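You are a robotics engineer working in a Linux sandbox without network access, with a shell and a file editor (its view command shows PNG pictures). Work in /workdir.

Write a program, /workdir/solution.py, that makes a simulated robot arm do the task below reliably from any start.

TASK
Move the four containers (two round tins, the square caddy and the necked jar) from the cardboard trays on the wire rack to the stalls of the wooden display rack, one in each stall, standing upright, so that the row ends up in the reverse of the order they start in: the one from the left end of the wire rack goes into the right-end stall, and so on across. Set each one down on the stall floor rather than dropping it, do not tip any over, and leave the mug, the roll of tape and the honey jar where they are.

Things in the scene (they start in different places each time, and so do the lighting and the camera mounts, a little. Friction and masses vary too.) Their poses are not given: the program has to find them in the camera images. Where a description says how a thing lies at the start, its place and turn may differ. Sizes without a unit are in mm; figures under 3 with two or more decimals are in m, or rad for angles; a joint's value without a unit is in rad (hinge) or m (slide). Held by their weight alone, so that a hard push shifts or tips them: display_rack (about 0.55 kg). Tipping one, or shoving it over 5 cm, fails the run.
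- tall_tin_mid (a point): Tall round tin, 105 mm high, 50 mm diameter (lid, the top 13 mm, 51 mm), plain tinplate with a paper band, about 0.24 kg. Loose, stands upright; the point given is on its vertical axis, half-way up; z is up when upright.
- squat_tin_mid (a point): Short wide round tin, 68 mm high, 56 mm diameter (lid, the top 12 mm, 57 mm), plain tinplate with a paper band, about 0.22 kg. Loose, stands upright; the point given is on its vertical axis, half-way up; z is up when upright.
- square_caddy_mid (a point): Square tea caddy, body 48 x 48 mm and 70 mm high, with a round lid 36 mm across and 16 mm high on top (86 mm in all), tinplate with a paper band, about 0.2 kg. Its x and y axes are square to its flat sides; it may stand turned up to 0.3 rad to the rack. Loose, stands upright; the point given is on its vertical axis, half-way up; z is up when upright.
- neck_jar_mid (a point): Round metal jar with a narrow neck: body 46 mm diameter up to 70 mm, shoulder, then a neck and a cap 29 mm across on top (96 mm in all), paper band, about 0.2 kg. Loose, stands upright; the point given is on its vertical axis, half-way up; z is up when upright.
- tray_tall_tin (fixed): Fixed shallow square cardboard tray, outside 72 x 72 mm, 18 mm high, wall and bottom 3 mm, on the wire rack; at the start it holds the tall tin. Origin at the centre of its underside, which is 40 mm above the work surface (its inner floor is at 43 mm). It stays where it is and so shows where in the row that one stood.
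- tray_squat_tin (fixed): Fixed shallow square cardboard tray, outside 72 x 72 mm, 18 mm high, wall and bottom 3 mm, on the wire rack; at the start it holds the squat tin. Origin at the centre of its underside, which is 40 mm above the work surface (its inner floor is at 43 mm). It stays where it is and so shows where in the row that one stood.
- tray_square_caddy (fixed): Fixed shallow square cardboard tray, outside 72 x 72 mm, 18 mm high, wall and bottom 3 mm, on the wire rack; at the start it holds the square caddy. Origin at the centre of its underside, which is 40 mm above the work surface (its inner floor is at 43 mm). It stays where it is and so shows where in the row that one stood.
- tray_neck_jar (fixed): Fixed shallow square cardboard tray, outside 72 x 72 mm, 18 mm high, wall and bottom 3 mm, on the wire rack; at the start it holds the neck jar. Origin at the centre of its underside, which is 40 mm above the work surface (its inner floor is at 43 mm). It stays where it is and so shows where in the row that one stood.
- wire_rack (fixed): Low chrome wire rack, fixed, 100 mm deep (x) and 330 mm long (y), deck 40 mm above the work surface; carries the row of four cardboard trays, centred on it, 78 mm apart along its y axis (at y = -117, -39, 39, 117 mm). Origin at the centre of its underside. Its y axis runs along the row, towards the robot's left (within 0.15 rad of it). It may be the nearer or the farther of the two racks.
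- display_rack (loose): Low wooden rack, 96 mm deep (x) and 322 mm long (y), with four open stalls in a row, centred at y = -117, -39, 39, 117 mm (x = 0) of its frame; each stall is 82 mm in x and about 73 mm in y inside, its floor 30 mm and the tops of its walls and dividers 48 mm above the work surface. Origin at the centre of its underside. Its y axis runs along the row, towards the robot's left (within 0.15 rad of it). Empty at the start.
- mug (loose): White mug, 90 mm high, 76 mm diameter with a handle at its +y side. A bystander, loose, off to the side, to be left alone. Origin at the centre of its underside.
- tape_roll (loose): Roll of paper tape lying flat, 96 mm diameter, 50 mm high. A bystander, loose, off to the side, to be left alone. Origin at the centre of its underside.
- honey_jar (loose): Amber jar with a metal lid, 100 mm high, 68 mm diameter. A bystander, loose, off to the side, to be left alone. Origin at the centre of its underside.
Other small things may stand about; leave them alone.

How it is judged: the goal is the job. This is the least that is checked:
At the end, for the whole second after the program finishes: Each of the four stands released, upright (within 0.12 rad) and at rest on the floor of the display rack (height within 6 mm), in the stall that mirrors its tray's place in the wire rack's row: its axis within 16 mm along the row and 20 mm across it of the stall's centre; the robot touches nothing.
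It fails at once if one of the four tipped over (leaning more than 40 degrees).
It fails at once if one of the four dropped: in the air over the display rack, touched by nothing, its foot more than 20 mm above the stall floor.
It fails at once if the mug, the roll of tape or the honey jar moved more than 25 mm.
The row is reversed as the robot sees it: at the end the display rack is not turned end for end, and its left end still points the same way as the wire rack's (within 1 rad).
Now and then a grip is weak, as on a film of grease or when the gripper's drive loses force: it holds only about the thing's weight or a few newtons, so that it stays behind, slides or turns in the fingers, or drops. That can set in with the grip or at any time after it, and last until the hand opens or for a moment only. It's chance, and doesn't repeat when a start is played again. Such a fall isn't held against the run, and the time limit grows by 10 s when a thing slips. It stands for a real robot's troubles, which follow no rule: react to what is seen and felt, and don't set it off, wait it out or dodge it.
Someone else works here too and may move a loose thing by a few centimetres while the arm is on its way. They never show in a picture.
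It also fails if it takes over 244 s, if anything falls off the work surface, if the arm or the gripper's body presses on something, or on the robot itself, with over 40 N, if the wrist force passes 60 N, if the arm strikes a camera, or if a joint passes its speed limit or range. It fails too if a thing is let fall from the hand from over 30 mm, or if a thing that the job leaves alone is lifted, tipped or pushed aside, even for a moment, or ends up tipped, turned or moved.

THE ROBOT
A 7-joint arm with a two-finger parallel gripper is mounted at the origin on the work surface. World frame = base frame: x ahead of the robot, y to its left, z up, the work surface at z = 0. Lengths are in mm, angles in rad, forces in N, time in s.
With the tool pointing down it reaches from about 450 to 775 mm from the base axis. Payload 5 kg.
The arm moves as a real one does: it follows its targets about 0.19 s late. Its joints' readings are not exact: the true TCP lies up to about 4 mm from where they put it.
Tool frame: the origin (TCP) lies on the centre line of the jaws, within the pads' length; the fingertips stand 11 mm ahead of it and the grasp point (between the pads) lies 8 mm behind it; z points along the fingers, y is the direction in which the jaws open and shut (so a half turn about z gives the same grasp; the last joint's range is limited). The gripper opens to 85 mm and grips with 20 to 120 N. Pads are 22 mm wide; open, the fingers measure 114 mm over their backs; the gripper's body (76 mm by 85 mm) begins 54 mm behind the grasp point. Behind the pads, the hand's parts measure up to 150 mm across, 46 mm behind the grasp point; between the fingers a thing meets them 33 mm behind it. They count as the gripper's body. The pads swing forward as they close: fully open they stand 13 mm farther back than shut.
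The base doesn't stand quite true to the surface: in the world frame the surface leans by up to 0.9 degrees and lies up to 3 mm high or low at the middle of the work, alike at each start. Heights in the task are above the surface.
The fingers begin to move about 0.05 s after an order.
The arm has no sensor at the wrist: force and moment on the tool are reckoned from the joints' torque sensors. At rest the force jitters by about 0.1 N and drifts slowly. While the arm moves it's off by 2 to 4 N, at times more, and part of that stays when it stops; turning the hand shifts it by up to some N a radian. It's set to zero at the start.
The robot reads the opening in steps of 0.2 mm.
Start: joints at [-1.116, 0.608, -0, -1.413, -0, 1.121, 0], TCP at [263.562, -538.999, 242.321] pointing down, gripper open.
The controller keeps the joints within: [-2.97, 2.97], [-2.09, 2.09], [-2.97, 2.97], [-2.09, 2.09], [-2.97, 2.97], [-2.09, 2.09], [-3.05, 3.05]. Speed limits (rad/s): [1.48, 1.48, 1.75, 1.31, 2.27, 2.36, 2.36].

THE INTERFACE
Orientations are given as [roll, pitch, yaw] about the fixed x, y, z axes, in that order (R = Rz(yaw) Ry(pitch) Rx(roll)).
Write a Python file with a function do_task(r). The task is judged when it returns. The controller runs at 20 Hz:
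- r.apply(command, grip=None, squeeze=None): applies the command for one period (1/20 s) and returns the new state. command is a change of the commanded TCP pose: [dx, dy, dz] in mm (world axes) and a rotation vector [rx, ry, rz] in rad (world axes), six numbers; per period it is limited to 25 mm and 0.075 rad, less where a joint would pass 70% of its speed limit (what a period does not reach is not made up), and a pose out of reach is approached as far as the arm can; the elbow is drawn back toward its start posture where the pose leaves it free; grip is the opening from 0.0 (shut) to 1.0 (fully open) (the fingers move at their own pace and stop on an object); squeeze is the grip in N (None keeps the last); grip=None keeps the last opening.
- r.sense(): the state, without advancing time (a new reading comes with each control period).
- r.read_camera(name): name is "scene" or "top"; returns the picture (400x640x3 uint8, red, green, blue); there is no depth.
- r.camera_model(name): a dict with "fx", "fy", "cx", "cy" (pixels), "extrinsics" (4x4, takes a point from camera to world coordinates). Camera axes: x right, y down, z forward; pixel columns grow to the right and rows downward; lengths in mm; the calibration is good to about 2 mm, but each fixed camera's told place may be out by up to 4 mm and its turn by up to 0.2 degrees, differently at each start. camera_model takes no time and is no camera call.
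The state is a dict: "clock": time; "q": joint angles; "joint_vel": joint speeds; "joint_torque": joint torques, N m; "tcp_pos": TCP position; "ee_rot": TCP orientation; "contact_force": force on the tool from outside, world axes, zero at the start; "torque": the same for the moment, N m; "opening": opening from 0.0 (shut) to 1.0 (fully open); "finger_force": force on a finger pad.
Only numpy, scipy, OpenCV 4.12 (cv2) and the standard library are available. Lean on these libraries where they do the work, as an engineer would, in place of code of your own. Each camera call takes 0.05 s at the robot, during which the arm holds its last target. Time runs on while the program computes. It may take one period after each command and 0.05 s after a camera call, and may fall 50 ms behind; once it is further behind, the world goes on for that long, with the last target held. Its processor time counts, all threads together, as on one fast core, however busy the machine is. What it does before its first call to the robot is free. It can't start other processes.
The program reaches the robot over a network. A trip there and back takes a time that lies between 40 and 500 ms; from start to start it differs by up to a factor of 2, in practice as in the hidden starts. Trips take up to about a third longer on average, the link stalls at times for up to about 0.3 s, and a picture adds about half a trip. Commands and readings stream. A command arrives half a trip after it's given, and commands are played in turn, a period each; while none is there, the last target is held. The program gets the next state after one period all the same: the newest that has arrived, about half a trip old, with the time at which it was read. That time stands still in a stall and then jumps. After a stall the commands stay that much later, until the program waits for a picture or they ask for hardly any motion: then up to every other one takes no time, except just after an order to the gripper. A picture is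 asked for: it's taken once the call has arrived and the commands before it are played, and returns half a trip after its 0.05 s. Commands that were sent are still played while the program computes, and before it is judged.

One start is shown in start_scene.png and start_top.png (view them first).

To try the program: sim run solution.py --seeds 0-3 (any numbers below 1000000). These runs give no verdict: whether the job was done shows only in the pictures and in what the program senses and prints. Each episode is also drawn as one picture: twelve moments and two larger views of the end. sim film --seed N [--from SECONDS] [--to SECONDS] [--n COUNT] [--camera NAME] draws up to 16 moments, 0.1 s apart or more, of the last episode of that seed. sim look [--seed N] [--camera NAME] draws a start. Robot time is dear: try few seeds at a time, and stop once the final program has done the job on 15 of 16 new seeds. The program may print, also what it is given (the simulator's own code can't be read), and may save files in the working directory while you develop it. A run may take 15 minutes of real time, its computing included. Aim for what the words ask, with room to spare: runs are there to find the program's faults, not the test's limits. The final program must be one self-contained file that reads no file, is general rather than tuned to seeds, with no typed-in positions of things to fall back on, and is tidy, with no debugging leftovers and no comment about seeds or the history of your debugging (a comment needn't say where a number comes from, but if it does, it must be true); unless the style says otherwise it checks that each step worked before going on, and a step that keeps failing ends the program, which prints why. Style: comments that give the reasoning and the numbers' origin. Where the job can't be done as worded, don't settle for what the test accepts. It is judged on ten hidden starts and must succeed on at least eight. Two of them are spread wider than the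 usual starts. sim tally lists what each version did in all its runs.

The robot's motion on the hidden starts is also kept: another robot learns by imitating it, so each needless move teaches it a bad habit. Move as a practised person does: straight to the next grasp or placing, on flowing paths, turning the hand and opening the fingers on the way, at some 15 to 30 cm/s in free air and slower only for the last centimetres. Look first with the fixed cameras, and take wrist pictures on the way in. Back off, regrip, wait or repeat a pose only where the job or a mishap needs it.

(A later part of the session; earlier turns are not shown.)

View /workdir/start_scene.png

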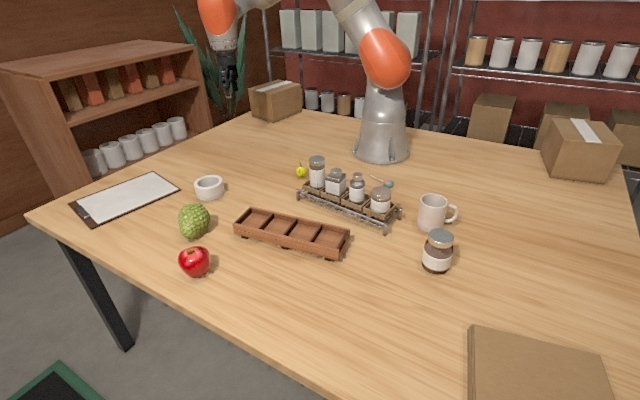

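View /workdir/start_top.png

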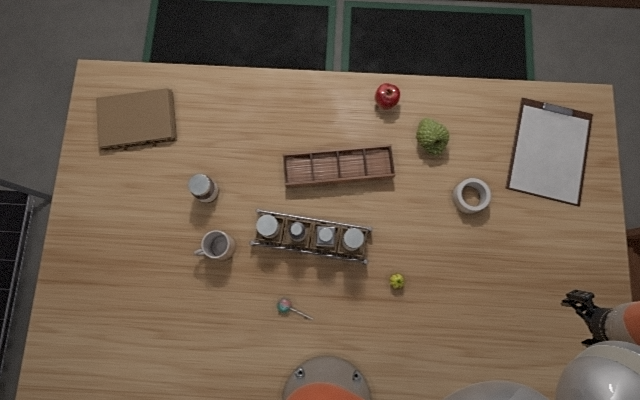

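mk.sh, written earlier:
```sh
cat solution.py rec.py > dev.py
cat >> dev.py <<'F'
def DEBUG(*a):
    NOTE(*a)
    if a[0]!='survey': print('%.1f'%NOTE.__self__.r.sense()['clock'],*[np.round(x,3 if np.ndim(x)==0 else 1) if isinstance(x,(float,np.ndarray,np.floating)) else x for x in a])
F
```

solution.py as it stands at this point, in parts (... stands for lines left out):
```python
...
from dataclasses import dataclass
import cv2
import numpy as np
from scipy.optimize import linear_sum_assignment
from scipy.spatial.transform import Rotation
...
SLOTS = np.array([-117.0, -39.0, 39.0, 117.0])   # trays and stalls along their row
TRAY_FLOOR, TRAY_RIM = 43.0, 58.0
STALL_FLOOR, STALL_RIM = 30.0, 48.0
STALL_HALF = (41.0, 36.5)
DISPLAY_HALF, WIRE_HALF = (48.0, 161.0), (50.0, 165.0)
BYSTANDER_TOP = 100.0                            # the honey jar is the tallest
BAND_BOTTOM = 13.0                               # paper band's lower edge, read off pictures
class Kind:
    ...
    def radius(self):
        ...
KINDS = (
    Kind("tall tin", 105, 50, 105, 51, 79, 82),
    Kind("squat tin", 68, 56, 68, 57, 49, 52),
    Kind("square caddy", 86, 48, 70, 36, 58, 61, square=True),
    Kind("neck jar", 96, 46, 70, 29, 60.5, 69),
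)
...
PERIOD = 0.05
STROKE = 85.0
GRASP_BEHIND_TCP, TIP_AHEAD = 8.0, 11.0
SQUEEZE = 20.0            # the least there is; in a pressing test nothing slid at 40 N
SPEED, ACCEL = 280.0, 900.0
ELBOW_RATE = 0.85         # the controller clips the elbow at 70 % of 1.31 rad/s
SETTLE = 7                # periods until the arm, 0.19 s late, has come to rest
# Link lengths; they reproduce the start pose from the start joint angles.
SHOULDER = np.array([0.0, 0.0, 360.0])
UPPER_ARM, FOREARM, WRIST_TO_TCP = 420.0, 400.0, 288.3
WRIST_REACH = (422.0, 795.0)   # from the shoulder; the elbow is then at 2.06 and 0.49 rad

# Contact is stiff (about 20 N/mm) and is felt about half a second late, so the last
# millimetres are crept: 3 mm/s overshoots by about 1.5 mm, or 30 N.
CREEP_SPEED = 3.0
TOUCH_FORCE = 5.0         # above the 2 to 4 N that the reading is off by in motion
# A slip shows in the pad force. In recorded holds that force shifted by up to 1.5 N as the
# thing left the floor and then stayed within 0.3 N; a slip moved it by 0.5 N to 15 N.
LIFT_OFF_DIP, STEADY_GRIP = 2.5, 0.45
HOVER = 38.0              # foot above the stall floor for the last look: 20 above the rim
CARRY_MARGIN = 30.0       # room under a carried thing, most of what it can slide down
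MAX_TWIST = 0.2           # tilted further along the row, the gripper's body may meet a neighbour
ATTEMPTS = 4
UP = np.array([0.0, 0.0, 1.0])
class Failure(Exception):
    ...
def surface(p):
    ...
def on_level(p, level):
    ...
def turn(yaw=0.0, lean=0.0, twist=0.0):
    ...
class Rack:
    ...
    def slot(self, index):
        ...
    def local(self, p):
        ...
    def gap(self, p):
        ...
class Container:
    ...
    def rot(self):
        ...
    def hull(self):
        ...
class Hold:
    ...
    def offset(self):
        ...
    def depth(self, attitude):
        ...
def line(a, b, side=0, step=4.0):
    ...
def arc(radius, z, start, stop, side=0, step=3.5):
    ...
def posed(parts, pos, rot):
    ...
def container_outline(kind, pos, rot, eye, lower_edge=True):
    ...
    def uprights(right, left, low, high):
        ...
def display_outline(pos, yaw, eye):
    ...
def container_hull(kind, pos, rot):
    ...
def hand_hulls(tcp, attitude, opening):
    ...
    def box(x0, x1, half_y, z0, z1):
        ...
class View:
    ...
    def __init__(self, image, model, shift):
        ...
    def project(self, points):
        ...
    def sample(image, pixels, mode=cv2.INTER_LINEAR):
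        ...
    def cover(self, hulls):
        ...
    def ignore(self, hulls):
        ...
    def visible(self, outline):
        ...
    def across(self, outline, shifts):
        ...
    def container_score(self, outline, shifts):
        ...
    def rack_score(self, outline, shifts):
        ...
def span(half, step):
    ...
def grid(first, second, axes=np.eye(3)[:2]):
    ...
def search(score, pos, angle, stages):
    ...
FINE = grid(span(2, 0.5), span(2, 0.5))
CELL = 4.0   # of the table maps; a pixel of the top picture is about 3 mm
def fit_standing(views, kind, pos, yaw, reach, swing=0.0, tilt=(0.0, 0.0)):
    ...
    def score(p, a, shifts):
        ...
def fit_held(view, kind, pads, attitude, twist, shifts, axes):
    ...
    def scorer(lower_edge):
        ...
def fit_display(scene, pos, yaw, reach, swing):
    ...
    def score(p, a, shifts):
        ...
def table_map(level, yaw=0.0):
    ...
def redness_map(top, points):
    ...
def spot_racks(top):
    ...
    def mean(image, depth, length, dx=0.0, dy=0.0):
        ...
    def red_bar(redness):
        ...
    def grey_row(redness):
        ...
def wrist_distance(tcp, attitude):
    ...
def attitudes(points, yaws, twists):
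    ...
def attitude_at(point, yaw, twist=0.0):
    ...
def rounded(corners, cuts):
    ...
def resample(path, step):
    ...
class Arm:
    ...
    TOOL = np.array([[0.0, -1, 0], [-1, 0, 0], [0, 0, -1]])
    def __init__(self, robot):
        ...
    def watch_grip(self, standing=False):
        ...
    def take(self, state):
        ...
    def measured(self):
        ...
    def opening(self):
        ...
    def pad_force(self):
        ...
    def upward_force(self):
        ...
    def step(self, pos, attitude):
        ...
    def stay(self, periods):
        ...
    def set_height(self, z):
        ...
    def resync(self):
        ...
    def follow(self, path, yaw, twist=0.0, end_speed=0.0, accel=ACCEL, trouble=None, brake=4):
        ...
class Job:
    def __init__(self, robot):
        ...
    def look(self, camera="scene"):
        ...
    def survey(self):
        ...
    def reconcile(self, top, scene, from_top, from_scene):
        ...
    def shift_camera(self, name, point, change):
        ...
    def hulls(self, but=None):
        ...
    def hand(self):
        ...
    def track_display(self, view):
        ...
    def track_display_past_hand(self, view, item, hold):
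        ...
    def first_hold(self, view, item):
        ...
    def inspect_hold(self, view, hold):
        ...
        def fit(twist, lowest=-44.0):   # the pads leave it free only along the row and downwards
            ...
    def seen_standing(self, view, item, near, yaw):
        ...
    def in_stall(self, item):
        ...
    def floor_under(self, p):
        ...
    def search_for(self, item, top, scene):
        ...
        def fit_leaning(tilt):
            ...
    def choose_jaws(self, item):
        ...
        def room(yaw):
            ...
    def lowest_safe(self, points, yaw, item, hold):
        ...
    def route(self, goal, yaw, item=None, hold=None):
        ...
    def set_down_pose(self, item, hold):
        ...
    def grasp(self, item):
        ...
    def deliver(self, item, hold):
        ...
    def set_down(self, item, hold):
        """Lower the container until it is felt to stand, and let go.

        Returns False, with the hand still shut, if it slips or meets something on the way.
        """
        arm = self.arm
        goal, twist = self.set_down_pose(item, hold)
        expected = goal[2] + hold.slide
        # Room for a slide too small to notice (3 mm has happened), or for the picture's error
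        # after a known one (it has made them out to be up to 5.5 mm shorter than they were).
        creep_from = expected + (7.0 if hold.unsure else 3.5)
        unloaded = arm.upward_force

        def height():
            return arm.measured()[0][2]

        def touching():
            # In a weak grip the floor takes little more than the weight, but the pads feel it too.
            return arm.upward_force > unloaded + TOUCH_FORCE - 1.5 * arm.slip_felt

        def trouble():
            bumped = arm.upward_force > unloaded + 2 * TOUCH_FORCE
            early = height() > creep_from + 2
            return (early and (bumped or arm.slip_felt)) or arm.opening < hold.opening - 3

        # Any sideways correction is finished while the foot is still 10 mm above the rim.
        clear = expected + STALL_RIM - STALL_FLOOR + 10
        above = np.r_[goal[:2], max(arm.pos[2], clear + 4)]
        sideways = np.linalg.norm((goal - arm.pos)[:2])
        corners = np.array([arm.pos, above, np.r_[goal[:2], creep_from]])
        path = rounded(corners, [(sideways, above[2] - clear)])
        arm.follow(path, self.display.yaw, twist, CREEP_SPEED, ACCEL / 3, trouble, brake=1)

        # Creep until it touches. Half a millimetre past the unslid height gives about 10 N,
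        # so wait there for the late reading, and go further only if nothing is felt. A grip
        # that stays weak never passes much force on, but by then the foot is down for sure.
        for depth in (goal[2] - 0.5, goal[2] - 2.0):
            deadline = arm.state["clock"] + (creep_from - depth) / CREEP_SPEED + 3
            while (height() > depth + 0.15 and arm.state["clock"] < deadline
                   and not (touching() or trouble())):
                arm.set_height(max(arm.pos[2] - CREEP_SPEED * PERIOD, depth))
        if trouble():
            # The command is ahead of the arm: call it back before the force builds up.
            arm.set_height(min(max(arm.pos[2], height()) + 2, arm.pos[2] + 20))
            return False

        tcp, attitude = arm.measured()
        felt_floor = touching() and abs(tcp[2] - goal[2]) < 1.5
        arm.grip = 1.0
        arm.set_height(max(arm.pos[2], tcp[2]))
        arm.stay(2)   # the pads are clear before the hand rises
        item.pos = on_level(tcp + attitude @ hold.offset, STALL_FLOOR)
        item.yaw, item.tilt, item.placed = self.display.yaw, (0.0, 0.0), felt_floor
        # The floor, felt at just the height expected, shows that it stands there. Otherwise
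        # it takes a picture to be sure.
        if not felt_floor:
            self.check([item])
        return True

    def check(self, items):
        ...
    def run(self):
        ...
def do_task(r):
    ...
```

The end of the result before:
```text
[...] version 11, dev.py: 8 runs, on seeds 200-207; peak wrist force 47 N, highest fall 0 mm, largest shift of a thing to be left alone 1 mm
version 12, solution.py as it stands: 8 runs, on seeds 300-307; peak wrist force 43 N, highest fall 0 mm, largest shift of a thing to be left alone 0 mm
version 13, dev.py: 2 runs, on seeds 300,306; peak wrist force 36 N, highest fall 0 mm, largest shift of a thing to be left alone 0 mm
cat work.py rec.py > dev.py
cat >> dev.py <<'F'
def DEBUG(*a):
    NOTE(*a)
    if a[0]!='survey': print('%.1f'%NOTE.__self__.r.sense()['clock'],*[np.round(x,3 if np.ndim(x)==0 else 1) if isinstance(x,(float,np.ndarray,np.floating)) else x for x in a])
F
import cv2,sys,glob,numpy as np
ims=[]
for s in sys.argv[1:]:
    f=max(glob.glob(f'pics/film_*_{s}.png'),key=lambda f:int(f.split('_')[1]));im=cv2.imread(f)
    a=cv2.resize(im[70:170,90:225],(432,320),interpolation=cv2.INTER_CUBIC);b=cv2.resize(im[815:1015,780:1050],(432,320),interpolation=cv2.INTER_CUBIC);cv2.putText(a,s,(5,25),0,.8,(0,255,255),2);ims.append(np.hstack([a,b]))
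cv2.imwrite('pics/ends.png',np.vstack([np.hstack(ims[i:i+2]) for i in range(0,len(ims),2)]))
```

```bash
cd /workdir && sed -n 340,800p solution.py
```

```text
        right_way = np.clip(1 + 25 * red * outline[:, 6].astype(np.float32), 0, 1)
        size = np.sqrt(energy + 0.06 ** 2)
        fit = (bright ** 2 + red ** 2) * (1 + right_way) - energy
        return (fit / (size * np.sqrt(size))).mean(axis=1)

    def rack_score(self, outline, shifts):
        """Edges from dark, red wood to light, paler wood."""
        bright, red, _ = self.across(outline, shifts)
        step = (bright - 0.6 * red) * outline[:, 6].astype(np.float32)
        return (step / np.sqrt(np.abs(step) + 0.06)).mean(axis=1)


def span(half, step):
    n = int(round(half / step))
    return np.arange(-n, n + 1) * step


def grid(first, second, axes=np.eye(3)[:2]):
    """All shifts that combine a value of `first` and of `second` along two axes."""
    return np.dstack(np.meshgrid(first, second)).reshape(-1, 2) @ axes


def search(score, pos, angle, stages):
    """Coarse-to-fine search for the best position and angle; returns them and the score.

    score(pos, angle, shifts) rates each shift; a stage is (shifts, changes of angle).
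    """
    for shifts, changes in stages:
        table = np.array([score(pos, angle + change, shifts) for change in changes])
        i, j = np.unravel_index(table.argmax(), table.shape)
        pos, angle, best = pos + shifts[j], angle + changes[i], table[i, j]
    return pos, angle, best


FINE = grid(span(2, 0.5), span(2, 0.5))
CELL = 4.0   # of the table maps; a pixel of the top picture is about 3 mm


def fit_standing(views, kind, pos, yaw, reach, swing=0.0, tilt=(0.0, 0.0)):
    """Fit a container within `reach` of pos and, if it is square, within `swing` of yaw."""
    def score(p, a, shifts):
        return np.mean([v.container_score(container_outline(kind, p, turn(a, *tilt), v.eye), shifts)
                        for v in views], axis=0)

    swing *= kind.square
    return search(score, pos, yaw, [(grid(span(reach, 2), span(reach, 2)), span(swing, 0.12)),
                                    (FINE, span(min(swing, 0.09), 0.03))])


def fit_held(view, kind, pads, attitude, twist, shifts, axes):
    """Fit a container between the pads, trying shifts along two axes.

    `pads` is the point of its axis at grasp height; that point and the score are returned.
    The fine search does without the band's lower edge.
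    """
    rot = attitude @ turn(twist=twist)

    def scorer(lower_edge):
        return lambda p, _, trials: view.container_score(
            container_outline(kind, p - rot @ UP * kind.grasp, rot, view.eye, lower_edge), trials)

    pads, _, best = search(scorer(True), pads, 0.0, [(grid(*shifts, axes), [0.0])])
    pads, _, _ = search(scorer(False), pads, 0.0, [(grid(span(2, 0.5), span(4, 0.5), axes), [0.0])])
    return pads, best


def fit_display(scene, pos, yaw, reach, swing):
    """Fit the display rack. From the top, its dividers merge with their shadows and seem up
    to 5 mm out of place, so only the scene camera is used."""
    def score(p, a, shifts):
        return scene.rack_score(display_outline(on_level(p, 0), a, scene.eye), shifts)

    pos, yaw, best = search(score, pos, yaw, [
        (grid(span(reach, 3), span(reach, 3)), span(swing, 0.03)),
        (grid(span(3, 0.75), span(3, 0.75)), span(0.018, 0.006))])
    return on_level(pos, 0), yaw, best


def table_map(level, yaw=0.0):
    """A grid of points, CELL apart, that covers the arm's reach at a given height."""
    x, y = np.meshgrid(span(310, CELL), span(520, CELL), indexing="ij")
    return np.dstack([x, y, np.full_like(x, level)]) @ turn(yaw).T + [620.0, 0.0, 0.0]


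def redness_map(top, points):
    """Redness at these points, relative to the table's."""
    redness = top.sample(top.redness, top.project(points))
    return redness - np.median(redness[::4, ::4])


def spot_racks(top):
    """Rough (position, yaw) of the display rack and of the row of containers.

    The top picture is resampled to a map of the table, once for each trial yaw. The
    display rack is a red bar on it and the containers a grey one.
    """
    def mean(image, depth, length, dx=0.0, dy=0.0):
        """Mean over a box of this depth and length, offset by (dx, dy)."""
        blurred = cv2.blur(image, (int(length / CELL) | 1, int(depth / CELL) | 1))
        return cv2.warpAffine(blurred, np.float32([[1, 0, -dy / CELL], [0, 1, -dx / CELL]]),
                              image.shape[::-1], borderMode=cv2.BORDER_REPLICATE)

    # Redness relative to the table is clipped, so that fruit counts no more than a rack.
    def red_bar(redness):
        red = np.clip(redness, -0.02, 0.1)
        return mean(red, 96, 322) - 0.7 * mean(red, 140, 366)

    def grey_row(redness):
        grey = np.clip(-redness, 0, 0.12)
        lids = np.mean([mean(grey, 40, 40, dy=dy) for dy in SLOTS], axis=0)
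        beside = np.maximum(mean(grey, 40, 290, dx=80), mean(grey, 40, 290, dx=-80))
        return lids + mean(grey, 40, 290) - 2 * beside

    spots = []
    for rate, level in ((red_bar, STALL_RIM - 4), (grey_row, TRAY_FLOOR + 70)):
        trials = []
        for yaw in span(0.4, 0.05):
            points = table_map(level, yaw)
            rating = rate(redness_map(top, points))
            best = np.unravel_index(rating.argmax(), rating.shape)
            trials.append((rating[best], on_level(points[best], 0), yaw))
        spots.append(max(trials, key=lambda trial: trial[0])[1:])
    return spots


# ---------------------------------------------------------------- motion
def wrist_distance(tcp, attitude):
    return np.linalg.norm(tcp + WRIST_TO_TCP * attitude[..., 2] - SHOULDER, axis=-1)


def attitudes(points, yaws, twists):
    """The hand's upright frame at each point: plumb, except for the little lean about
    the row that keeps the wrist in reach when a rack stands very near or very far."""
    leans = np.zeros(len(points))
    for _ in range(4):
        frames = Rotation.from_euler("xyz", np.c_[twists, leans, yaws]).as_matrix()
        distance = wrist_distance(points, frames)
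        leans += (np.clip(distance, *WRIST_REACH) - distance) / (0.9 * WRIST_TO_TCP)
        leans = np.clip(leans, -0.2, 0.2)   # under half of what tips the tall tin over
    return frames


def attitude_at(point, yaw, twist=0.0):
    return attitudes(point[None], [yaw], [twist])[0]


def rounded(corners, cuts):
    """A path through corner points, each corner replaced by a parabola that begins and
    ends the given distances from it."""
    u = np.linspace(0, 1, 24)[:, None]
    path = [corners[:1]]
    for before, corner, after, (cut_in, cut_out) in zip(corners, corners[1:], corners[2:], cuts):
        a, b = (corner + (end - corner) * min(cut / (np.linalg.norm(end - corner) + 1e-9), 1)
                for end, cut in ((before, cut_in), (after, cut_out)))
        path.append((1 - u) ** 2 * a + 2 * u * (1 - u) * corner + u ** 2 * b)
    return np.vstack(path + [corners[-1:]])


def resample(path, step):
    """Evenly spaced points on a path, and their distances along it."""
    along = np.r_[0, np.cumsum(np.linalg.norm(np.diff(path, axis=0), axis=1) + 1e-9)]
    even = np.linspace(0, along[-1], max(int(along[-1] / step), 8))
    return np.column_stack([np.interp(even, along, c) for c in path.T]), even


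class Arm:
    """Streams commands and keeps track of the commanded pose."""

    # Columns: the tool's axes in the hand's upright frame (fingers down, jaws along x).
    TOOL = np.array([[0.0, -1, 0], [-1, 0, 0], [0, 0, -1]])

    def __init__(self, robot):
        self.robot = robot
        self.grip = 1.0
        self.state = robot.sense()
        self.pos, self.attitude = self.measured()
        self.twist, _, self.yaw = Rotation.from_matrix(self.attitude).as_euler("xyz")
        self.watch_grip()

    def watch_grip(self, standing=False):
        """Start afresh to look out for a slip; `standing` if the thing is yet to be lifted."""
        self.slip_felt = False
        self.usual_force = self.pad_force
        self.lift_off = self.state["tcp_pos"][2] + 20 if standing else None

    def take(self, state):
        self.state = state
        change = self.pad_force - self.usual_force
        if self.lift_off is None:
            self.slip_felt |= abs(change) > STEADY_GRIP
        elif state["tcp_pos"][2] < self.lift_off:
            self.slip_felt |= change < -LIFT_OFF_DIP
        else:
            self.slip_felt |= abs(change) > 2 * LIFT_OFF_DIP or change < -LIFT_OFF_DIP
            self.usual_force, self.lift_off = self.pad_force, None

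    def measured(self):
        tool = Rotation.from_euler("xyz", self.state["ee_rot"]).as_matrix()
        return np.array(self.state["tcp_pos"], float), tool @ self.TOOL.T

    @property
    def opening(self):
        return self.state["opening"] * STROKE

    @property
    def pad_force(self):
        return self.state["finger_force"]

    @property
    def upward_force(self):
        return self.state["contact_force"][2]

    def step(self, pos, attitude):
        spin = Rotation.from_matrix(attitude @ self.attitude.T).as_rotvec()
        self.take(self.robot.apply(np.r_[pos - self.pos, spin], grip=self.grip, squeeze=SQUEEZE))
        self.pos, self.attitude = pos, attitude

    def stay(self, periods):
        for _ in range(periods):
            self.step(self.pos, self.attitude)

    def set_height(self, z):
        self.step(np.r_[self.pos[:2], z], self.attitude)

    def resync(self):
        """At rest in free air: take over any motion that the controller left out."""
        pos, attitude = self.measured()
        if np.linalg.norm(pos - self.pos) > 1.5 and np.abs(self.state["joint_vel"]).max() < 0.02:
            self.pos, self.attitude = pos, attitude

    def follow(self, path, yaw, twist=0.0, end_speed=0.0, accel=ACCEL, trouble=None, brake=4):
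        """Run along a path as fast as speed, acceleration and the elbow allow, turning the
        hand on the way. Once trouble() is true, stops in `brake` periods and returns False."""
        points, along = resample(path, 1.5)
        ds = along[1]
        # The hand turns as it travels across, so it goes straight in and out.
        level = np.r_[0, np.cumsum(np.linalg.norm(np.diff(points[:, :2], axis=0), axis=1) + 1e-4)]
        blend = level / level[-1]
        blend = blend * blend * (3 - 2 * blend)
        yaws = self.yaw + (yaw - self.yaw) * blend
        twists = self.twist + (twist - self.twist) * blend
        frames = attitudes(points, yaws, twists)

        distance = wrist_distance(points, frames)
        elbow = np.arccos(np.clip((distance ** 2 - UPPER_ARM ** 2 - FOREARM ** 2)
                                  / (2 * UPPER_ARM * FOREARM), -1, 1))
        bend = np.linalg.norm(np.gradient(np.gradient(points, ds, axis=0), ds, axis=0), axis=1)
        turning = np.hypot(np.gradient(yaws, ds), 3 * np.gradient(twists, ds))
        speed = np.min([np.full(len(points), SPEED), np.sqrt(accel / (bend + 1e-9)),
                        ELBOW_RATE / (np.abs(np.gradient(elbow, ds)) + 1e-9),
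                        1.0 / (turning + 1e-9)], axis=0)   # 1 rad/s suits every wrist joint
        speed[0], speed[-1] = 0.0, end_speed
        gain = 2 * accel * np.abs(along[:, None] - along)
        speed = np.sqrt((speed ** 2 + gain).min(axis=1))
        times = np.r_[0, np.cumsum(2 * ds / (speed[1:] + speed[:-1]))]

        samples = np.c_[points, yaws, twists]
        tick = times[-1] / np.ceil(times[-1] / PERIOD)
        clock, pace, braking = 0.0, 1.0, False
        while clock < times[-1] - 1e-6 and pace > 0:
            clock += pace * tick
            sample = np.array([np.interp(clock, times, c) for c in samples.T])
            self.yaw, self.twist = sample[3:]
            self.step(sample[:3], attitude_at(sample[:3], self.yaw, self.twist))
            braking = braking or (trouble is not None and trouble())
            pace -= braking / brake
        return not braking


# ---------------------------------------------------------------- the job
class Job:
    def __init__(self, robot):
        self.robot = robot
        self.arm = Arm(robot)
        self.camera_shift = {"top": np.zeros(3), "scene": np.zeros(3)}
        self.camera_variance = 2.5 ** 2   # of where they see things, against the hand
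        self.containers = []
        self.wire = self.display = None
        self.parked = self.arm.pos, self.arm.yaw   # hides nothing from the top camera
        self.first_top = None

    def look(self, camera="scene"):
        image = self.robot.read_camera(camera)
        self.arm.take(self.robot.sense())
        return View(image, self.robot.camera_model(camera), self.camera_shift[camera])

    # ------------------------------------------------------------ seeing
    def survey(self):
        """Find both racks, and which container stands in which tray."""
        top, scene = self.look("top"), self.look("scene")
        self.first_top = top
        (display_pos, display_yaw), (row_pos, row_yaw) = spot_racks(top)
        self.wire = Rack(row_pos, row_yaw, WIRE_HALF, TRAY_FLOOR, TRAY_RIM)

        # Try every kind in every tray; the assignment with the best total wins. The two
        # cameras can disagree by over 10 mm, so each gets a fit of its own.
        fits, scores = {}, np.zeros((4, 4))
        for tray, k in np.ndindex(4, 4):
            above = fit_standing([top], KINDS[k], self.wire.slot(tray), row_yaw, 16, 0.36)
            aside = fit_standing([scene], KINDS[k], above[0], above[1], 16)
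            fits[tray, k], scores[tray, k] = (above, aside), above[2] + aside[2]
        found = list(zip(*linear_sum_assignment(scores, maximize=True)))
        if min(scores[pair] for pair in found) < 0.25:   # half the weakest recorded fit
            raise Failure("the four containers are not to be seen on the wire rack")
        from_top, from_scene = (np.array([fits[pair][i][0] for pair in found]) for i in (0, 1))
        feet = from_top + self.reconcile(top, scene, from_top, from_scene)

        self.wire.pos = on_level(feet.mean(axis=0), 0)
        self.wire.yaw = -np.arctan(np.polyfit(feet[:, 1], feet[:, 0], 1)[0])
        for (tray, k), foot in zip(found, feet):
            kind = KINDS[k]
            yaw = fits[tray, k][0][1] if kind.square else self.wire.yaw
            foot, yaw, _ = fit_standing([top, scene], kind, on_level(foot, TRAY_FLOOR), yaw, 2, 0.12)
            self.containers.append(Container(kind, foot, yaw, stall=3 - tray))

        scene.ignore(self.hulls())
        pos, yaw, score = fit_display(scene, display_pos, display_yaw, 30, 0.09)
        if score < 0.12:   # recorded fits scored 0.3 or more
            raise Failure("the display rack is not to be seen")
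        self.display = Rack(pos, yaw, DISPLAY_HALF, STALL_FLOOR, STALL_RIM)

    def reconcile(self, top, scene, from_top, from_scene):
        """Shift the two cameras so that they agree on the containers' places.

        Each is about equally wrong across its line of sight, so the slanting scene camera
        gets as much say as the top one sideways, and less in range. Returns the
        correction to what the top camera saw.
        """
        at_top = from_top.mean(axis=0)
        disagreement = np.median(from_scene - from_top, axis=0)[:2]
        weights = []
        for view in (top, scene):
            ray = (at_top - view.eye) / np.linalg.norm(at_top - view.eye)
            weights.append(np.eye(2) - np.outer(ray[:2], ray[:2]))
        share = np.linalg.solve(sum(weights), weights[1] @ disagreement)
        top.eye = top.eye + self.shift_camera("top", at_top, np.r_[share, 0])
        scene.eye = scene.eye + self.shift_camera("scene", at_top, np.r_[share - disagreement, 0])
        return np.r_[share, 0]

    def shift_camera(self, name, point, change):
        """Correct a camera, by the least shift that moves what it sees at `point` by `change`."""
        ray = point - np.asarray(self.robot.camera_model(name)["extrinsics"])[:3, 3]
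        shift = change - ray * (ray @ change) / (ray @ ray)
        self.camera_shift[name] = self.camera_shift[name] + shift
        return shift

    def hulls(self, but=None):
        return [c.hull for c in self.containers if c is not but]

    def hand(self):
        tcp, attitude = self.arm.measured()
        return hand_hulls(tcp, attitude, self.arm.opening)

    def track_display(self, view):
        """Find the display rack again; someone may have moved it, and what stands in it.

        Returns True only if it is seen, and seen where it was.
        """
        rack = self.display
        seen = view.visible(display_outline(rack.pos, rack.yaw, view.eye))
        pos, yaw, score = fit_display(view, rack.pos, rack.yaw, 0, 0)
        elsewhere = fit_display(view, rack.pos, rack.yaw, 48, 0.15)
        # The fine fit reaches 3 mm, and 4 mm along the row costs it a tenth of its score.
        far = np.linalg.norm(elsewhere[0] - rack.pos) > 5
        moved = elsewhere[2] > (1.08 if far else 1.25) * score
        if moved:
            pos, yaw, score = elsewhere
        else:   # a half-hidden view only fine-tunes the pose
            trust = seen ** 2 / 2
            pos, yaw = rack.pos + trust * (pos - rack.pos), rack.yaw + trust * (yaw - rack.yaw)
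        if score < 0.12 * seen:   # good fits score at least twice that
            return False
        for c in self.containers:
            if c.placed:
                c.pos = on_level(pos + turn(yaw) @ rack.local(c.pos), STALL_FLOOR)
                c.yaw += yaw - rack.yaw
        rack.pos, rack.yaw = pos, yaw
        if moved:
            print("the display rack has been moved")
        return not moved

    def track_display_past_hand(self, view, item, hold):
        tcp, attitude = self.arm.measured()
        held = container_hull(hold.kind, tcp + attitude @ hold.offset - hold.slide * UP, attitude)
        view.ignore(self.hand() + self.hulls(but=item) + [held])
        return self.track_display(view)

    def first_hold(self, view, item):
        """Measure a fresh grasp, and use it to correct the cameras against the hand."""
        kind = item.kind
        tcp, attitude = self.arm.measured()
        view.ignore(self.hand())
        # The pads have squared it up with the hand, except about the jaws' own axis, and its
        # lowest point is still on the floor: its height in the hand is known exactly.
        twist = item.tilt[1] - self.arm.twist
        axis = attitude @ turn(twist=twist) @ UP
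        floor = item.pos[2] - kind.width / 2 * np.hypot(*item.rot[:2, 2])
        height = floor + kind.width / 2 * np.hypot(*axis[:2]) + axis[2] * kind.grasp
        centred = tcp + attitude[:, 2] * (height - tcp[2]) / attitude[2, 2]
        jaws, row, _ = turn(self.arm.yaw).T
        pads, _ = fit_held(view, kind, centred, attitude, twist,
                           (span(12, 2), span(12, 2)), np.array([row, jaws]))
        # Along the jaws it is truly centred, so what is seen there is error: the cameras', or
        # this one fit's. The two are weighed as in a Kalman filter; in recorded grasps the fit
        # scattered by about 2 mm, and for the caddy by up to twice that.
        gain = self.camera_variance / (self.camera_variance + (3.5 if kind.square else 1.8) ** 2)
        self.camera_variance = self.camera_variance * (1 - gain) + 0.5 ** 2
        error = gain * ((pads - centred) @ jaws) * jaws
        self.shift_camera("top", pads, -error)
        view.eye = view.eye + self.shift_camera("scene", pads, -error)
        for thing in (self.wire, self.display, *self.containers):
            thing.pos = thing.pos - error
        pads = centred + 0.5 * ((pads - centred) @ row) * row   # the survey counts as much as the fit
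        return Hold(kind, self.arm.opening, (pads - tcp) @ attitude, twist, unsure=any(item.tilt))

    def inspect_hold(self, view, hold):
        """See whether the container has slid or turned between the pads."""
        arm = self.arm
        tcp, attitude = arm.measured()
        view.ignore(self.hand())

        def fit(twist, lowest=-44.0):   # the pads leave it free only along the row and downwards
            return *fit_held(view, hold.kind, tcp + attitude @ hold.pads, attitude, twist,
                             (span(6, 2), np.arange(lowest, 5, 2)), attitude.T[1:]), twist

        # By chance alone a wrong outline fits up to a quarter better than the true one, so a
        # long slide or a turn has to do better than that.
        pads, score, twist = fit(hold.twist, -2.0)
        for other in (fit(hold.twist), max(map(fit, span(0.35, 0.07)), key=lambda f: f[1])):
            if other[1] > 1.3 * max(score, 0.03):
                pads, score, twist = other
        felt = arm.slip_felt or arm.opening < hold.opening - 0.7
        change = (pads - tcp) @ attitude - hold.pads
        # The fit scatters by about 2 mm, so sideways it is only averaged in.
        hold.pads = hold.pads + [0, change[1] * (0.3 if twist == hold.twist else 1), 0]
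        hold.slide = max(-change[2], 0.0)
        if felt or hold.slide > 6 or twist != hold.twist:
            print(f"the {hold.kind.name} has slipped: {hold.slide:.0f} mm down, turned {twist:.2f} rad")
            hold.unsure = True
        hold.twist, hold.opening = twist, arm.opening
        arm.watch_grip()

    def seen_standing(self, view, item, near, yaw):
        """If the scene picture clearly shows the container upright there, note its pose."""
        view.ignore(self.hand())
        pos, yaw, score = fit_standing([view], item.kind, near, yaw, 16, 0.24)
        # In recorded pictures a standing container scored 0.12 to 0.5, an empty place up to
        # 0.11 and a fallen container up to 0.15. Only one that is already known to stand
        # there gets the benefit of the doubt. A fit at the edge of the search is no peak.
        if score < (0.11 if item.placed else 0.17) or np.abs(pos - near).max() > 13:
            return False
        item.pos, item.yaw, item.tilt = pos, yaw, (0.0, 0.0)
        return True

    def in_stall(self, item):
        """Whether it stands flat on the floor of its own stall."""
        off = np.abs(self.display.local(item.pos)[:2] - [0, SLOTS[item.stall]])
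        on_floor = abs(item.pos[2] - surface(item.pos) - STALL_FLOOR) < 2
        room = np.array(STALL_HALF) - item.kind.width / 2 + 2   # 2 mm for the fit's error
        return on_floor and not any(item.tilt) and np.all(off < room)
```

```bash
cd /workdir && cat rec.py; cat ff.py; ls logs | tail -5; grep -n "CREEP_SPEED" work.py
```

```text

import pickle as _pk, os as _os, time as _tm
class _Rec:
    def __init__(s,r): s.r=r;s.log=[]
    def apply(s,c,grip=None,squeeze=None):
        st=s.r.apply(c,grip=grip,squeeze=squeeze);s.log.append(('a',np.array(c),grip,squeeze,st));return st
    def sense(s): return s.r.sense()
    def camera_model(s,n): return s.r.camera_model(n)
    def read_camera(s,n):
        im=s.r.read_camera(n);s.log.append(('c',n,im,s.r.sense()));return im
    def note(s,*a): s.log.append(('n',a,s.r.sense()))
_task=do_task
def do_task(r):
    R=_Rec(r);globals()['NOTE']=R.note
    R.log.append(('m',{c:r.camera_model(c) for c in('top','scene')},r.sense()))
    try: _task(R)
    finally:
        n=len(_os.listdir('/workdir/logs'));print('log',n)
        _pk.dump(R.log,open('/workdir/logs/l%03d.pkl'%n,'wb'))
import pickle,sys,numpy as np
for n in sys.argv[1:]:
  L=pickle.load(open('logs/l%03d.pkl'%int(n),'rb'));on=False
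  for e in L[1:]:
    s=e[-1]
    if e[0]=='n' and e[1][0]=='grasp': on=True;rows=[];name=e[1][1];last=None;t0=s['clock']
    if on and e[0]=='n' and e[1][0]=='hold': rows.append('|%.1f hold %.1f|'%(s['clock']-t0,e[1][1][2]))
    if on and e[0] in 'ac':
        cur=(round(s['opening']*85,1),s['finger_force'])
        if last is None or cur[0]!=last[0] or abs(cur[1]-last[1])>.25: rows.append('%.1f:%.1f/%.1f'%(s['clock']-t0,*cur));last=cur
    if on and e[0]=='n' and e[1][0] in('touch','recover'): on=False;print(n,name[:5],'touch',np.round(e[1][1],1) if e[1][0]=='touch' else 'REC',' '.join(rows))
l038.pkl
l039.pkl
l040.pkl
l041.pkl
l042.pkl
72:CREEP_SPEED = 3.0
1004:        arm.follow(path, self.display.yaw, twist, CREEP_SPEED, ACCEL / 3, trouble, brake=1)
1010:            deadline = arm.state["clock"] + (creep_from - depth) / CREEP_SPEED + 3
1013:                arm.set_height(max(arm.pos[2] - CREEP_SPEED * PERIOD, depth))
```

```bash
cd /workdir && cat > stiff.py <<'E'
import pickle,sys,numpy as np
rows=[]
for n in range(33,43):
  L=pickle.load(open('logs/l%03d.pkl'%n,'rb'))
  for i,e in enumerate(L):
    if e[0]=='n' and e[1][0]=='touch':
        S=[x[-1] for x in L[max(1,i-45):i+14] if x[0]=='a']
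        f=np.array([s['contact_force'][2] for s in S]);z=np.array([s['tcp_pos'][2] for s in S])
        p=e[-1]['tcp_pos'];k=f.argmax();base=np.median(f[15:25])
        j=k
        while j>0 and f[j]>base+2:j-=1
        rows.append((np.hypot(*p[:2]),n,f[k]-base,z[j]-z[k],k-j,e[1][1]))
for r in sorted(rows):print(np.round(r,2))
E
python3 stiff.py
```

```text
[4.2589e+02 4.1000e+01 3.6940e+01 5.4000e-01 1.3000e+01 2.4000e-01]
[4.2935e+02 4.1000e+01 3.5050e+01 3.6000e-01 1.2000e+01 1.5000e-01]
[4.3551e+02 4.1000e+01 2.8980e+01 5.4000e-01 1.1000e+01 8.0000e-02]
[4.4696e+02 4.1000e+01 3.7040e+01 3.1000e-01 1.1000e+01 2.0000e-01]
[4.4901e+02 4.2000e+01 3.5700e+01 2.6000e-01 1.0000e+01 2.2000e-01]
[4.514e+02 4.200e+01 2.840e+01 5.300e-01 1.100e+01 1.900e-01]
[ 4.6733e+02  4.2000e+01  1.4470e+01  3.7000e-01  1.0000e+01 -9.0000e-02]
[ 4.9566e+02  4.2000e+01  1.3020e+01  1.6000e-01  1.1000e+01 -2.3000e-01]
[637.92  36.    50.67   1.11   8.     3.13]
[6.4019e+02 3.5000e+01 1.7290e+01 3.1000e-01 1.3000e+01 3.0000e-02]
[6.4093e+02 4.0000e+01 1.6260e+01 2.5000e-01 1.2000e+01 1.0000e-01]
[6.4339e+02 3.5000e+01 1.8490e+01 2.8000e-01 1.1000e+01 2.3000e-01]
[6.4385e+02 4.0000e+01 1.4140e+01 2.4000e-01 1.2000e+01 6.0000e-02]
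[6.4563e+02 4.0000e+01 1.6530e+01 1.9000e-01 1.2000e+01 6.0000e-02]
[ 6.4628e+02  3.6000e+01  1.4860e+01  4.2000e-01  8.0000e+00 -3.0000e-02]
[6.4788e+02 3.6000e+01 1.7110e+01 2.5000e-01 1.1000e+01 1.7000e-01]
[6.4795e+02 3.4000e+01 1.8580e+01 3.1000e-01 9.0000e+00 2.9000e-01]
[6.5205e+02 3.4000e+01 1.9520e+01 2.2000e-01 1.0000e+01 2.8000e-01]
[6.5664e+02 4.0000e+01 1.8980e+01 3.7000e-01 1.3000e+01 3.3000e-01]
[6.5959e+02 3.5000e+01 1.7040e+01 3.2000e-01 1.2000e+01 1.1000e-01]
[6.602e+02 3.900e+01 1.183e+01 3.200e-01 1.100e+01 8.000e-02]
[6.6245e+02 3.4000e+01 1.3970e+01 1.8000e-01 1.0000e+01 5.0000e-02]
[6.6323e+02 3.6000e+01 1.8400e+01 4.5000e-01 1.2000e+01 4.4000e-01]
[6.6498e+02 3.9000e+01 1.5960e+01 3.3000e-01 1.0000e+01 1.0000e-01]
[6.7931e+02 3.3000e+01 1.6640e+01 3.7000e-01 1.0000e+01 3.4000e-01]
[6.8113e+02 3.3000e+01 1.6540e+01 2.4000e-01 9.0000e+00 1.6000e-01]
[6.836e+02 3.500e+01 1.574e+01 2.800e-01 1.200e+01 5.000e-02]
[6.8424e+02 3.9000e+01 1.6440e+01 2.5000e-01 1.0000e+01 7.0000e-02]
[6.8483e+02 3.4000e+01 1.3630e+01 2.8000e-01 1.0000e+01 7.0000e-02]
[6.912e+02 3.300e+01 1.191e+01 2.400e-01 1.000e+01 8.000e-02]
[6.9241e+02 3.8000e+01 1.5840e+01 2.7000e-01 1.0000e+01 2.7000e-01]
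[6.9746e+02 3.8000e+01 1.3500e+01 2.4000e-01 9.0000e+00 7.0000e-02]
[7.0506e+02 3.7000e+01 1.3730e+01 2.9000e-01 1.2000e+01 1.2000e-01]
[7.0506e+02 3.7000e+01 1.5710e+01 3.8000e-01 1.2000e+01 2.5000e-01]
[7.0685e+02 3.9000e+01 1.5150e+01 3.3000e-01 1.1000e+01 1.8000e-01]
[7.0945e+02 3.8000e+01 1.0060e+01 2.9000e-01 1.0000e+01 6.0000e-02]
[ 7.1087e+02  3.3000e+01  1.0000e+01  2.6000e-01  1.0000e+01 -7.0000e-02]
[ 7.1222e+02  3.7000e+01  7.6800e+00  1.3000e-01  1.2000e+01 -7.0000e-02]
[ 7.2541e+02  3.7000e+01  8.7400e+00  1.5000e-01  1.1000e+01 -1.7000e-01]
[7.328e+02 3.800e+01 2.392e+01 2.800e-01 9.000e+00 2.830e+00]
```

```bash
cd /workdir && cp solution.py solution_v12.py && cat > edit.py <<'E'
for f in ('work.py','solution.py'):
    s=open(f).read()
    def rep(a,b):
        global s
        assert s.count(a)==1,(f,a)
        s=s.replace(a,b)
    rep('''# Contact is stiff (about 20 N/mm) and is felt about half a second late, so the last
# millimetres are crept: 3 mm/s overshoots by about 1.5 mm, or 30 N.
CREEP_SPEED = 3.0
''','''''')
    rep('''WRIST_REACH = (422.0, 795.0)   # from the shoulder; the elbow is then at 2.06 and 0.49 rad

TOUCH_FORCE''','''WRIST_REACH = (422.0, 795.0)   # from the shoulder; the elbow is then at 2.06 and 0.49 rad

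# Contact is stiff and is felt about half a second late, so the last millimetres are crept.
# A force that builds up at 75 N/s is then stopped at about 40 N, short of the 60 N limit.
CREEP_SPEED, FORCE_RATE = 3.0, 75.0
TOUCH_FORCE''')
    rep('''def attitudes(points, yaws, twists):''','''def creep_speed(tcp):
    """How fast to feel for the floor. The arm gives more the further it reaches: recorded
    set-downs showed about 20 N/mm at 700 mm from the base and 50 N/mm at 440 mm."""
    stiffness = 20.0 * (700.0 / np.hypot(*tcp[:2])) ** 2
    return min(CREEP_SPEED, FORCE_RATE / stiffness)


def attitudes(points, yaws, twists):''')
    rep('''        unloaded = arm.upward_force
''','''        creep = creep_speed(goal)
        unloaded = arm.upward_force
''')
    rep('twist, CREEP_SPEED, ACCEL','twist, creep, ACCEL')
    rep('/ CREEP_SPEED + 3','/ creep + 3')
    rep('- CREEP_SPEED * PERIOD','- creep * PERIOD')
    rep('''gives about 10 N,
''','''gives 10 to 35 N,
''')
    open(f,'w').write(s)
E
python3 edit.py && diff solution_v12.py solution.py; sh mk.sh; sim run solution.py --seeds 400-407
```

```text
70,72c70,72
< # Contact is stiff (about 20 N/mm) and is felt about half a second late, so the last
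< # millimetres are crept: 3 mm/s overshoots by about 1.5 mm, or 30 N.
< CREEP_SPEED = 3.0
---
> # Contact is stiff and is felt about half a second late, so the last millimetres are crept.
> # A force that builds up at 75 N/s is then stopped at about 40 N, short of the 60 N limit.
> CREEP_SPEED, FORCE_RATE = 3.0, 75.0
469a470,476
> def creep_speed(tcp):
>     """How fast to feel for the floor. The arm gives more the further it reaches: recorded
>     set-downs showed about 20 N/mm at 700 mm from the base and 50 N/mm at 440 mm."""
>     stiffness = 20.0 * (700.0 / np.hypot(*tcp[:2])) ** 2
>     return min(CREEP_SPEED, FORCE_RATE / stiffness)
> 
> 
975a983
>         creep = creep_speed(goal)
996c1004
<         arm.follow(path, self.display.yaw, twist, CREEP_SPEED, ACCEL / 3, trouble, brake=1)
---
>         arm.follow(path, self.display.yaw, twist, creep, ACCEL / 3, trouble, brake=1)
998c1006
<         # Creep until it touches. Half a millimetre past the unslid height gives about 10 N,
---
>         # Creep until it touches. Half a millimetre past the unslid height gives 10 to 35 N,
1002c1010
<             deadline = arm.state["clock"] + (creep_from - depth) / CREEP_SPEED + 3
---
>             deadline = arm.state["clock"] + (creep_from - depth) / creep + 3
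1005c1013
<                 arm.set_height(max(arm.pos[2] - CREEP_SPEED * PERIOD, depth))
---
>                 arm.set_height(max(arm.pos[2] - creep * PERIOD, depth))
seed 400: ran (48.97 s, 1.64 s of it while the program computed)
  peaks (forces smoothed over 0.04 s; joint_speed as a share of its limit): {'wrist_N': 34.33, 'joint_speed': 0.63}
  printed:
    no firm grip on the squat tin
    done: all four stand in their stalls, in reverse order
seed 401: ran (43.23 s, 1.71 s of it while the program computed)
  peaks (forces smoothed over 0.04 s; joint_speed as a share of its limit): {'wrist_N': 57.99, 'joint_speed': 0.62}; upsets: ['display_rack was moved 19 mm at 4.6 s']
  printed:
    the display rack has been moved
    no firm grip on the tall tin
    done: all four stand in their stalls, in reverse order
seed 402: ran (46.28 s, 1.75 s of it while the program computed)
  peaks (forces smoothed over 0.04 s; joint_speed as a share of its limit): {'wrist_N': 26.77, 'joint_speed': 0.64}; upsets: ['display_rack was moved 20 mm at 7.1 s']
  printed:
    the display rack has been moved
    done: all four stand in their stalls, in reverse order
seed 403: ran (50.01 s, 2.27 s of it while the program computed)
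  peaks (forces smoothed over 0.04 s; joint_speed as a share of its limit): {'wrist_N': 25.38, 'joint_speed': 0.6}; upsets: ['display_rack was moved 28 mm at 8.0 s']
  printed:
    the display rack has been moved
    the neck jar has slipped: 41 mm down, turned 0.00 rad
    the neck jar has slipped: 41 mm down, turned 0.00 rad
    done: all four stand in their stalls, in reverse order
seed 404: ran (42.17 s, 1.64 s of it while the program computed)
  peaks (forces smoothed over 0.04 s; joint_speed as a share of its limit): {'wrist_N': 14.43, 'joint_speed': 0.63}; upsets: ['display_rack was moved 27 mm at 4.8 s']
  printed:
    the display rack has been moved
    done: all four stand in their stalls, in reverse order
seed 405: ran (50.2 s, 1.58 s of it while the program computed)
  peaks (forces smoothed over 0.04 s; joint_speed as a share of its limit): {'wrist_N': 25.3, 'joint_speed': 0.64}
  printed:
    done: all four stand in their stalls, in reverse order
seed 406: ran (43.88 s, 1.58 s of it while the program computed)
  peaks (forces smoothed over 0.04 s; joint_speed as a share of its limit): {'wrist_N': 15.33, 'joint_speed': 0.64}
  printed:
    done: all four stand in their stalls, in reverse order
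seed 407: ran (45.99 s, 1.68 s of it while the program computed)
  peaks (forces smoothed over 0.04 s; joint_speed as a share of its limit): {'wrist_N': 24.06, 'joint_speed': 0.65}
  printed:
    no firm grip on the neck jar
    done: all four stand in their stalls, in reverse order
seed 400 drawn, picture: /workdir/pics/film_73_400.png
seed 401 drawn, picture: /workdir/pics/film_73_401.png
seed 402 drawn, picture: /workdir/pics/film_73_402.png
seed 403 drawn, picture: /workdir/pics/film_73_403.png
seed 404 drawn, picture: /workdir/pics/film_73_404.png
seed 405 drawn, picture: /workdir/pics/film_73_405.png
seed 406 drawn, picture: /workdir/pics/film_73_406.png
seed 407 drawn, picture: /workdir/pics/film_73_407.png
8 run
```

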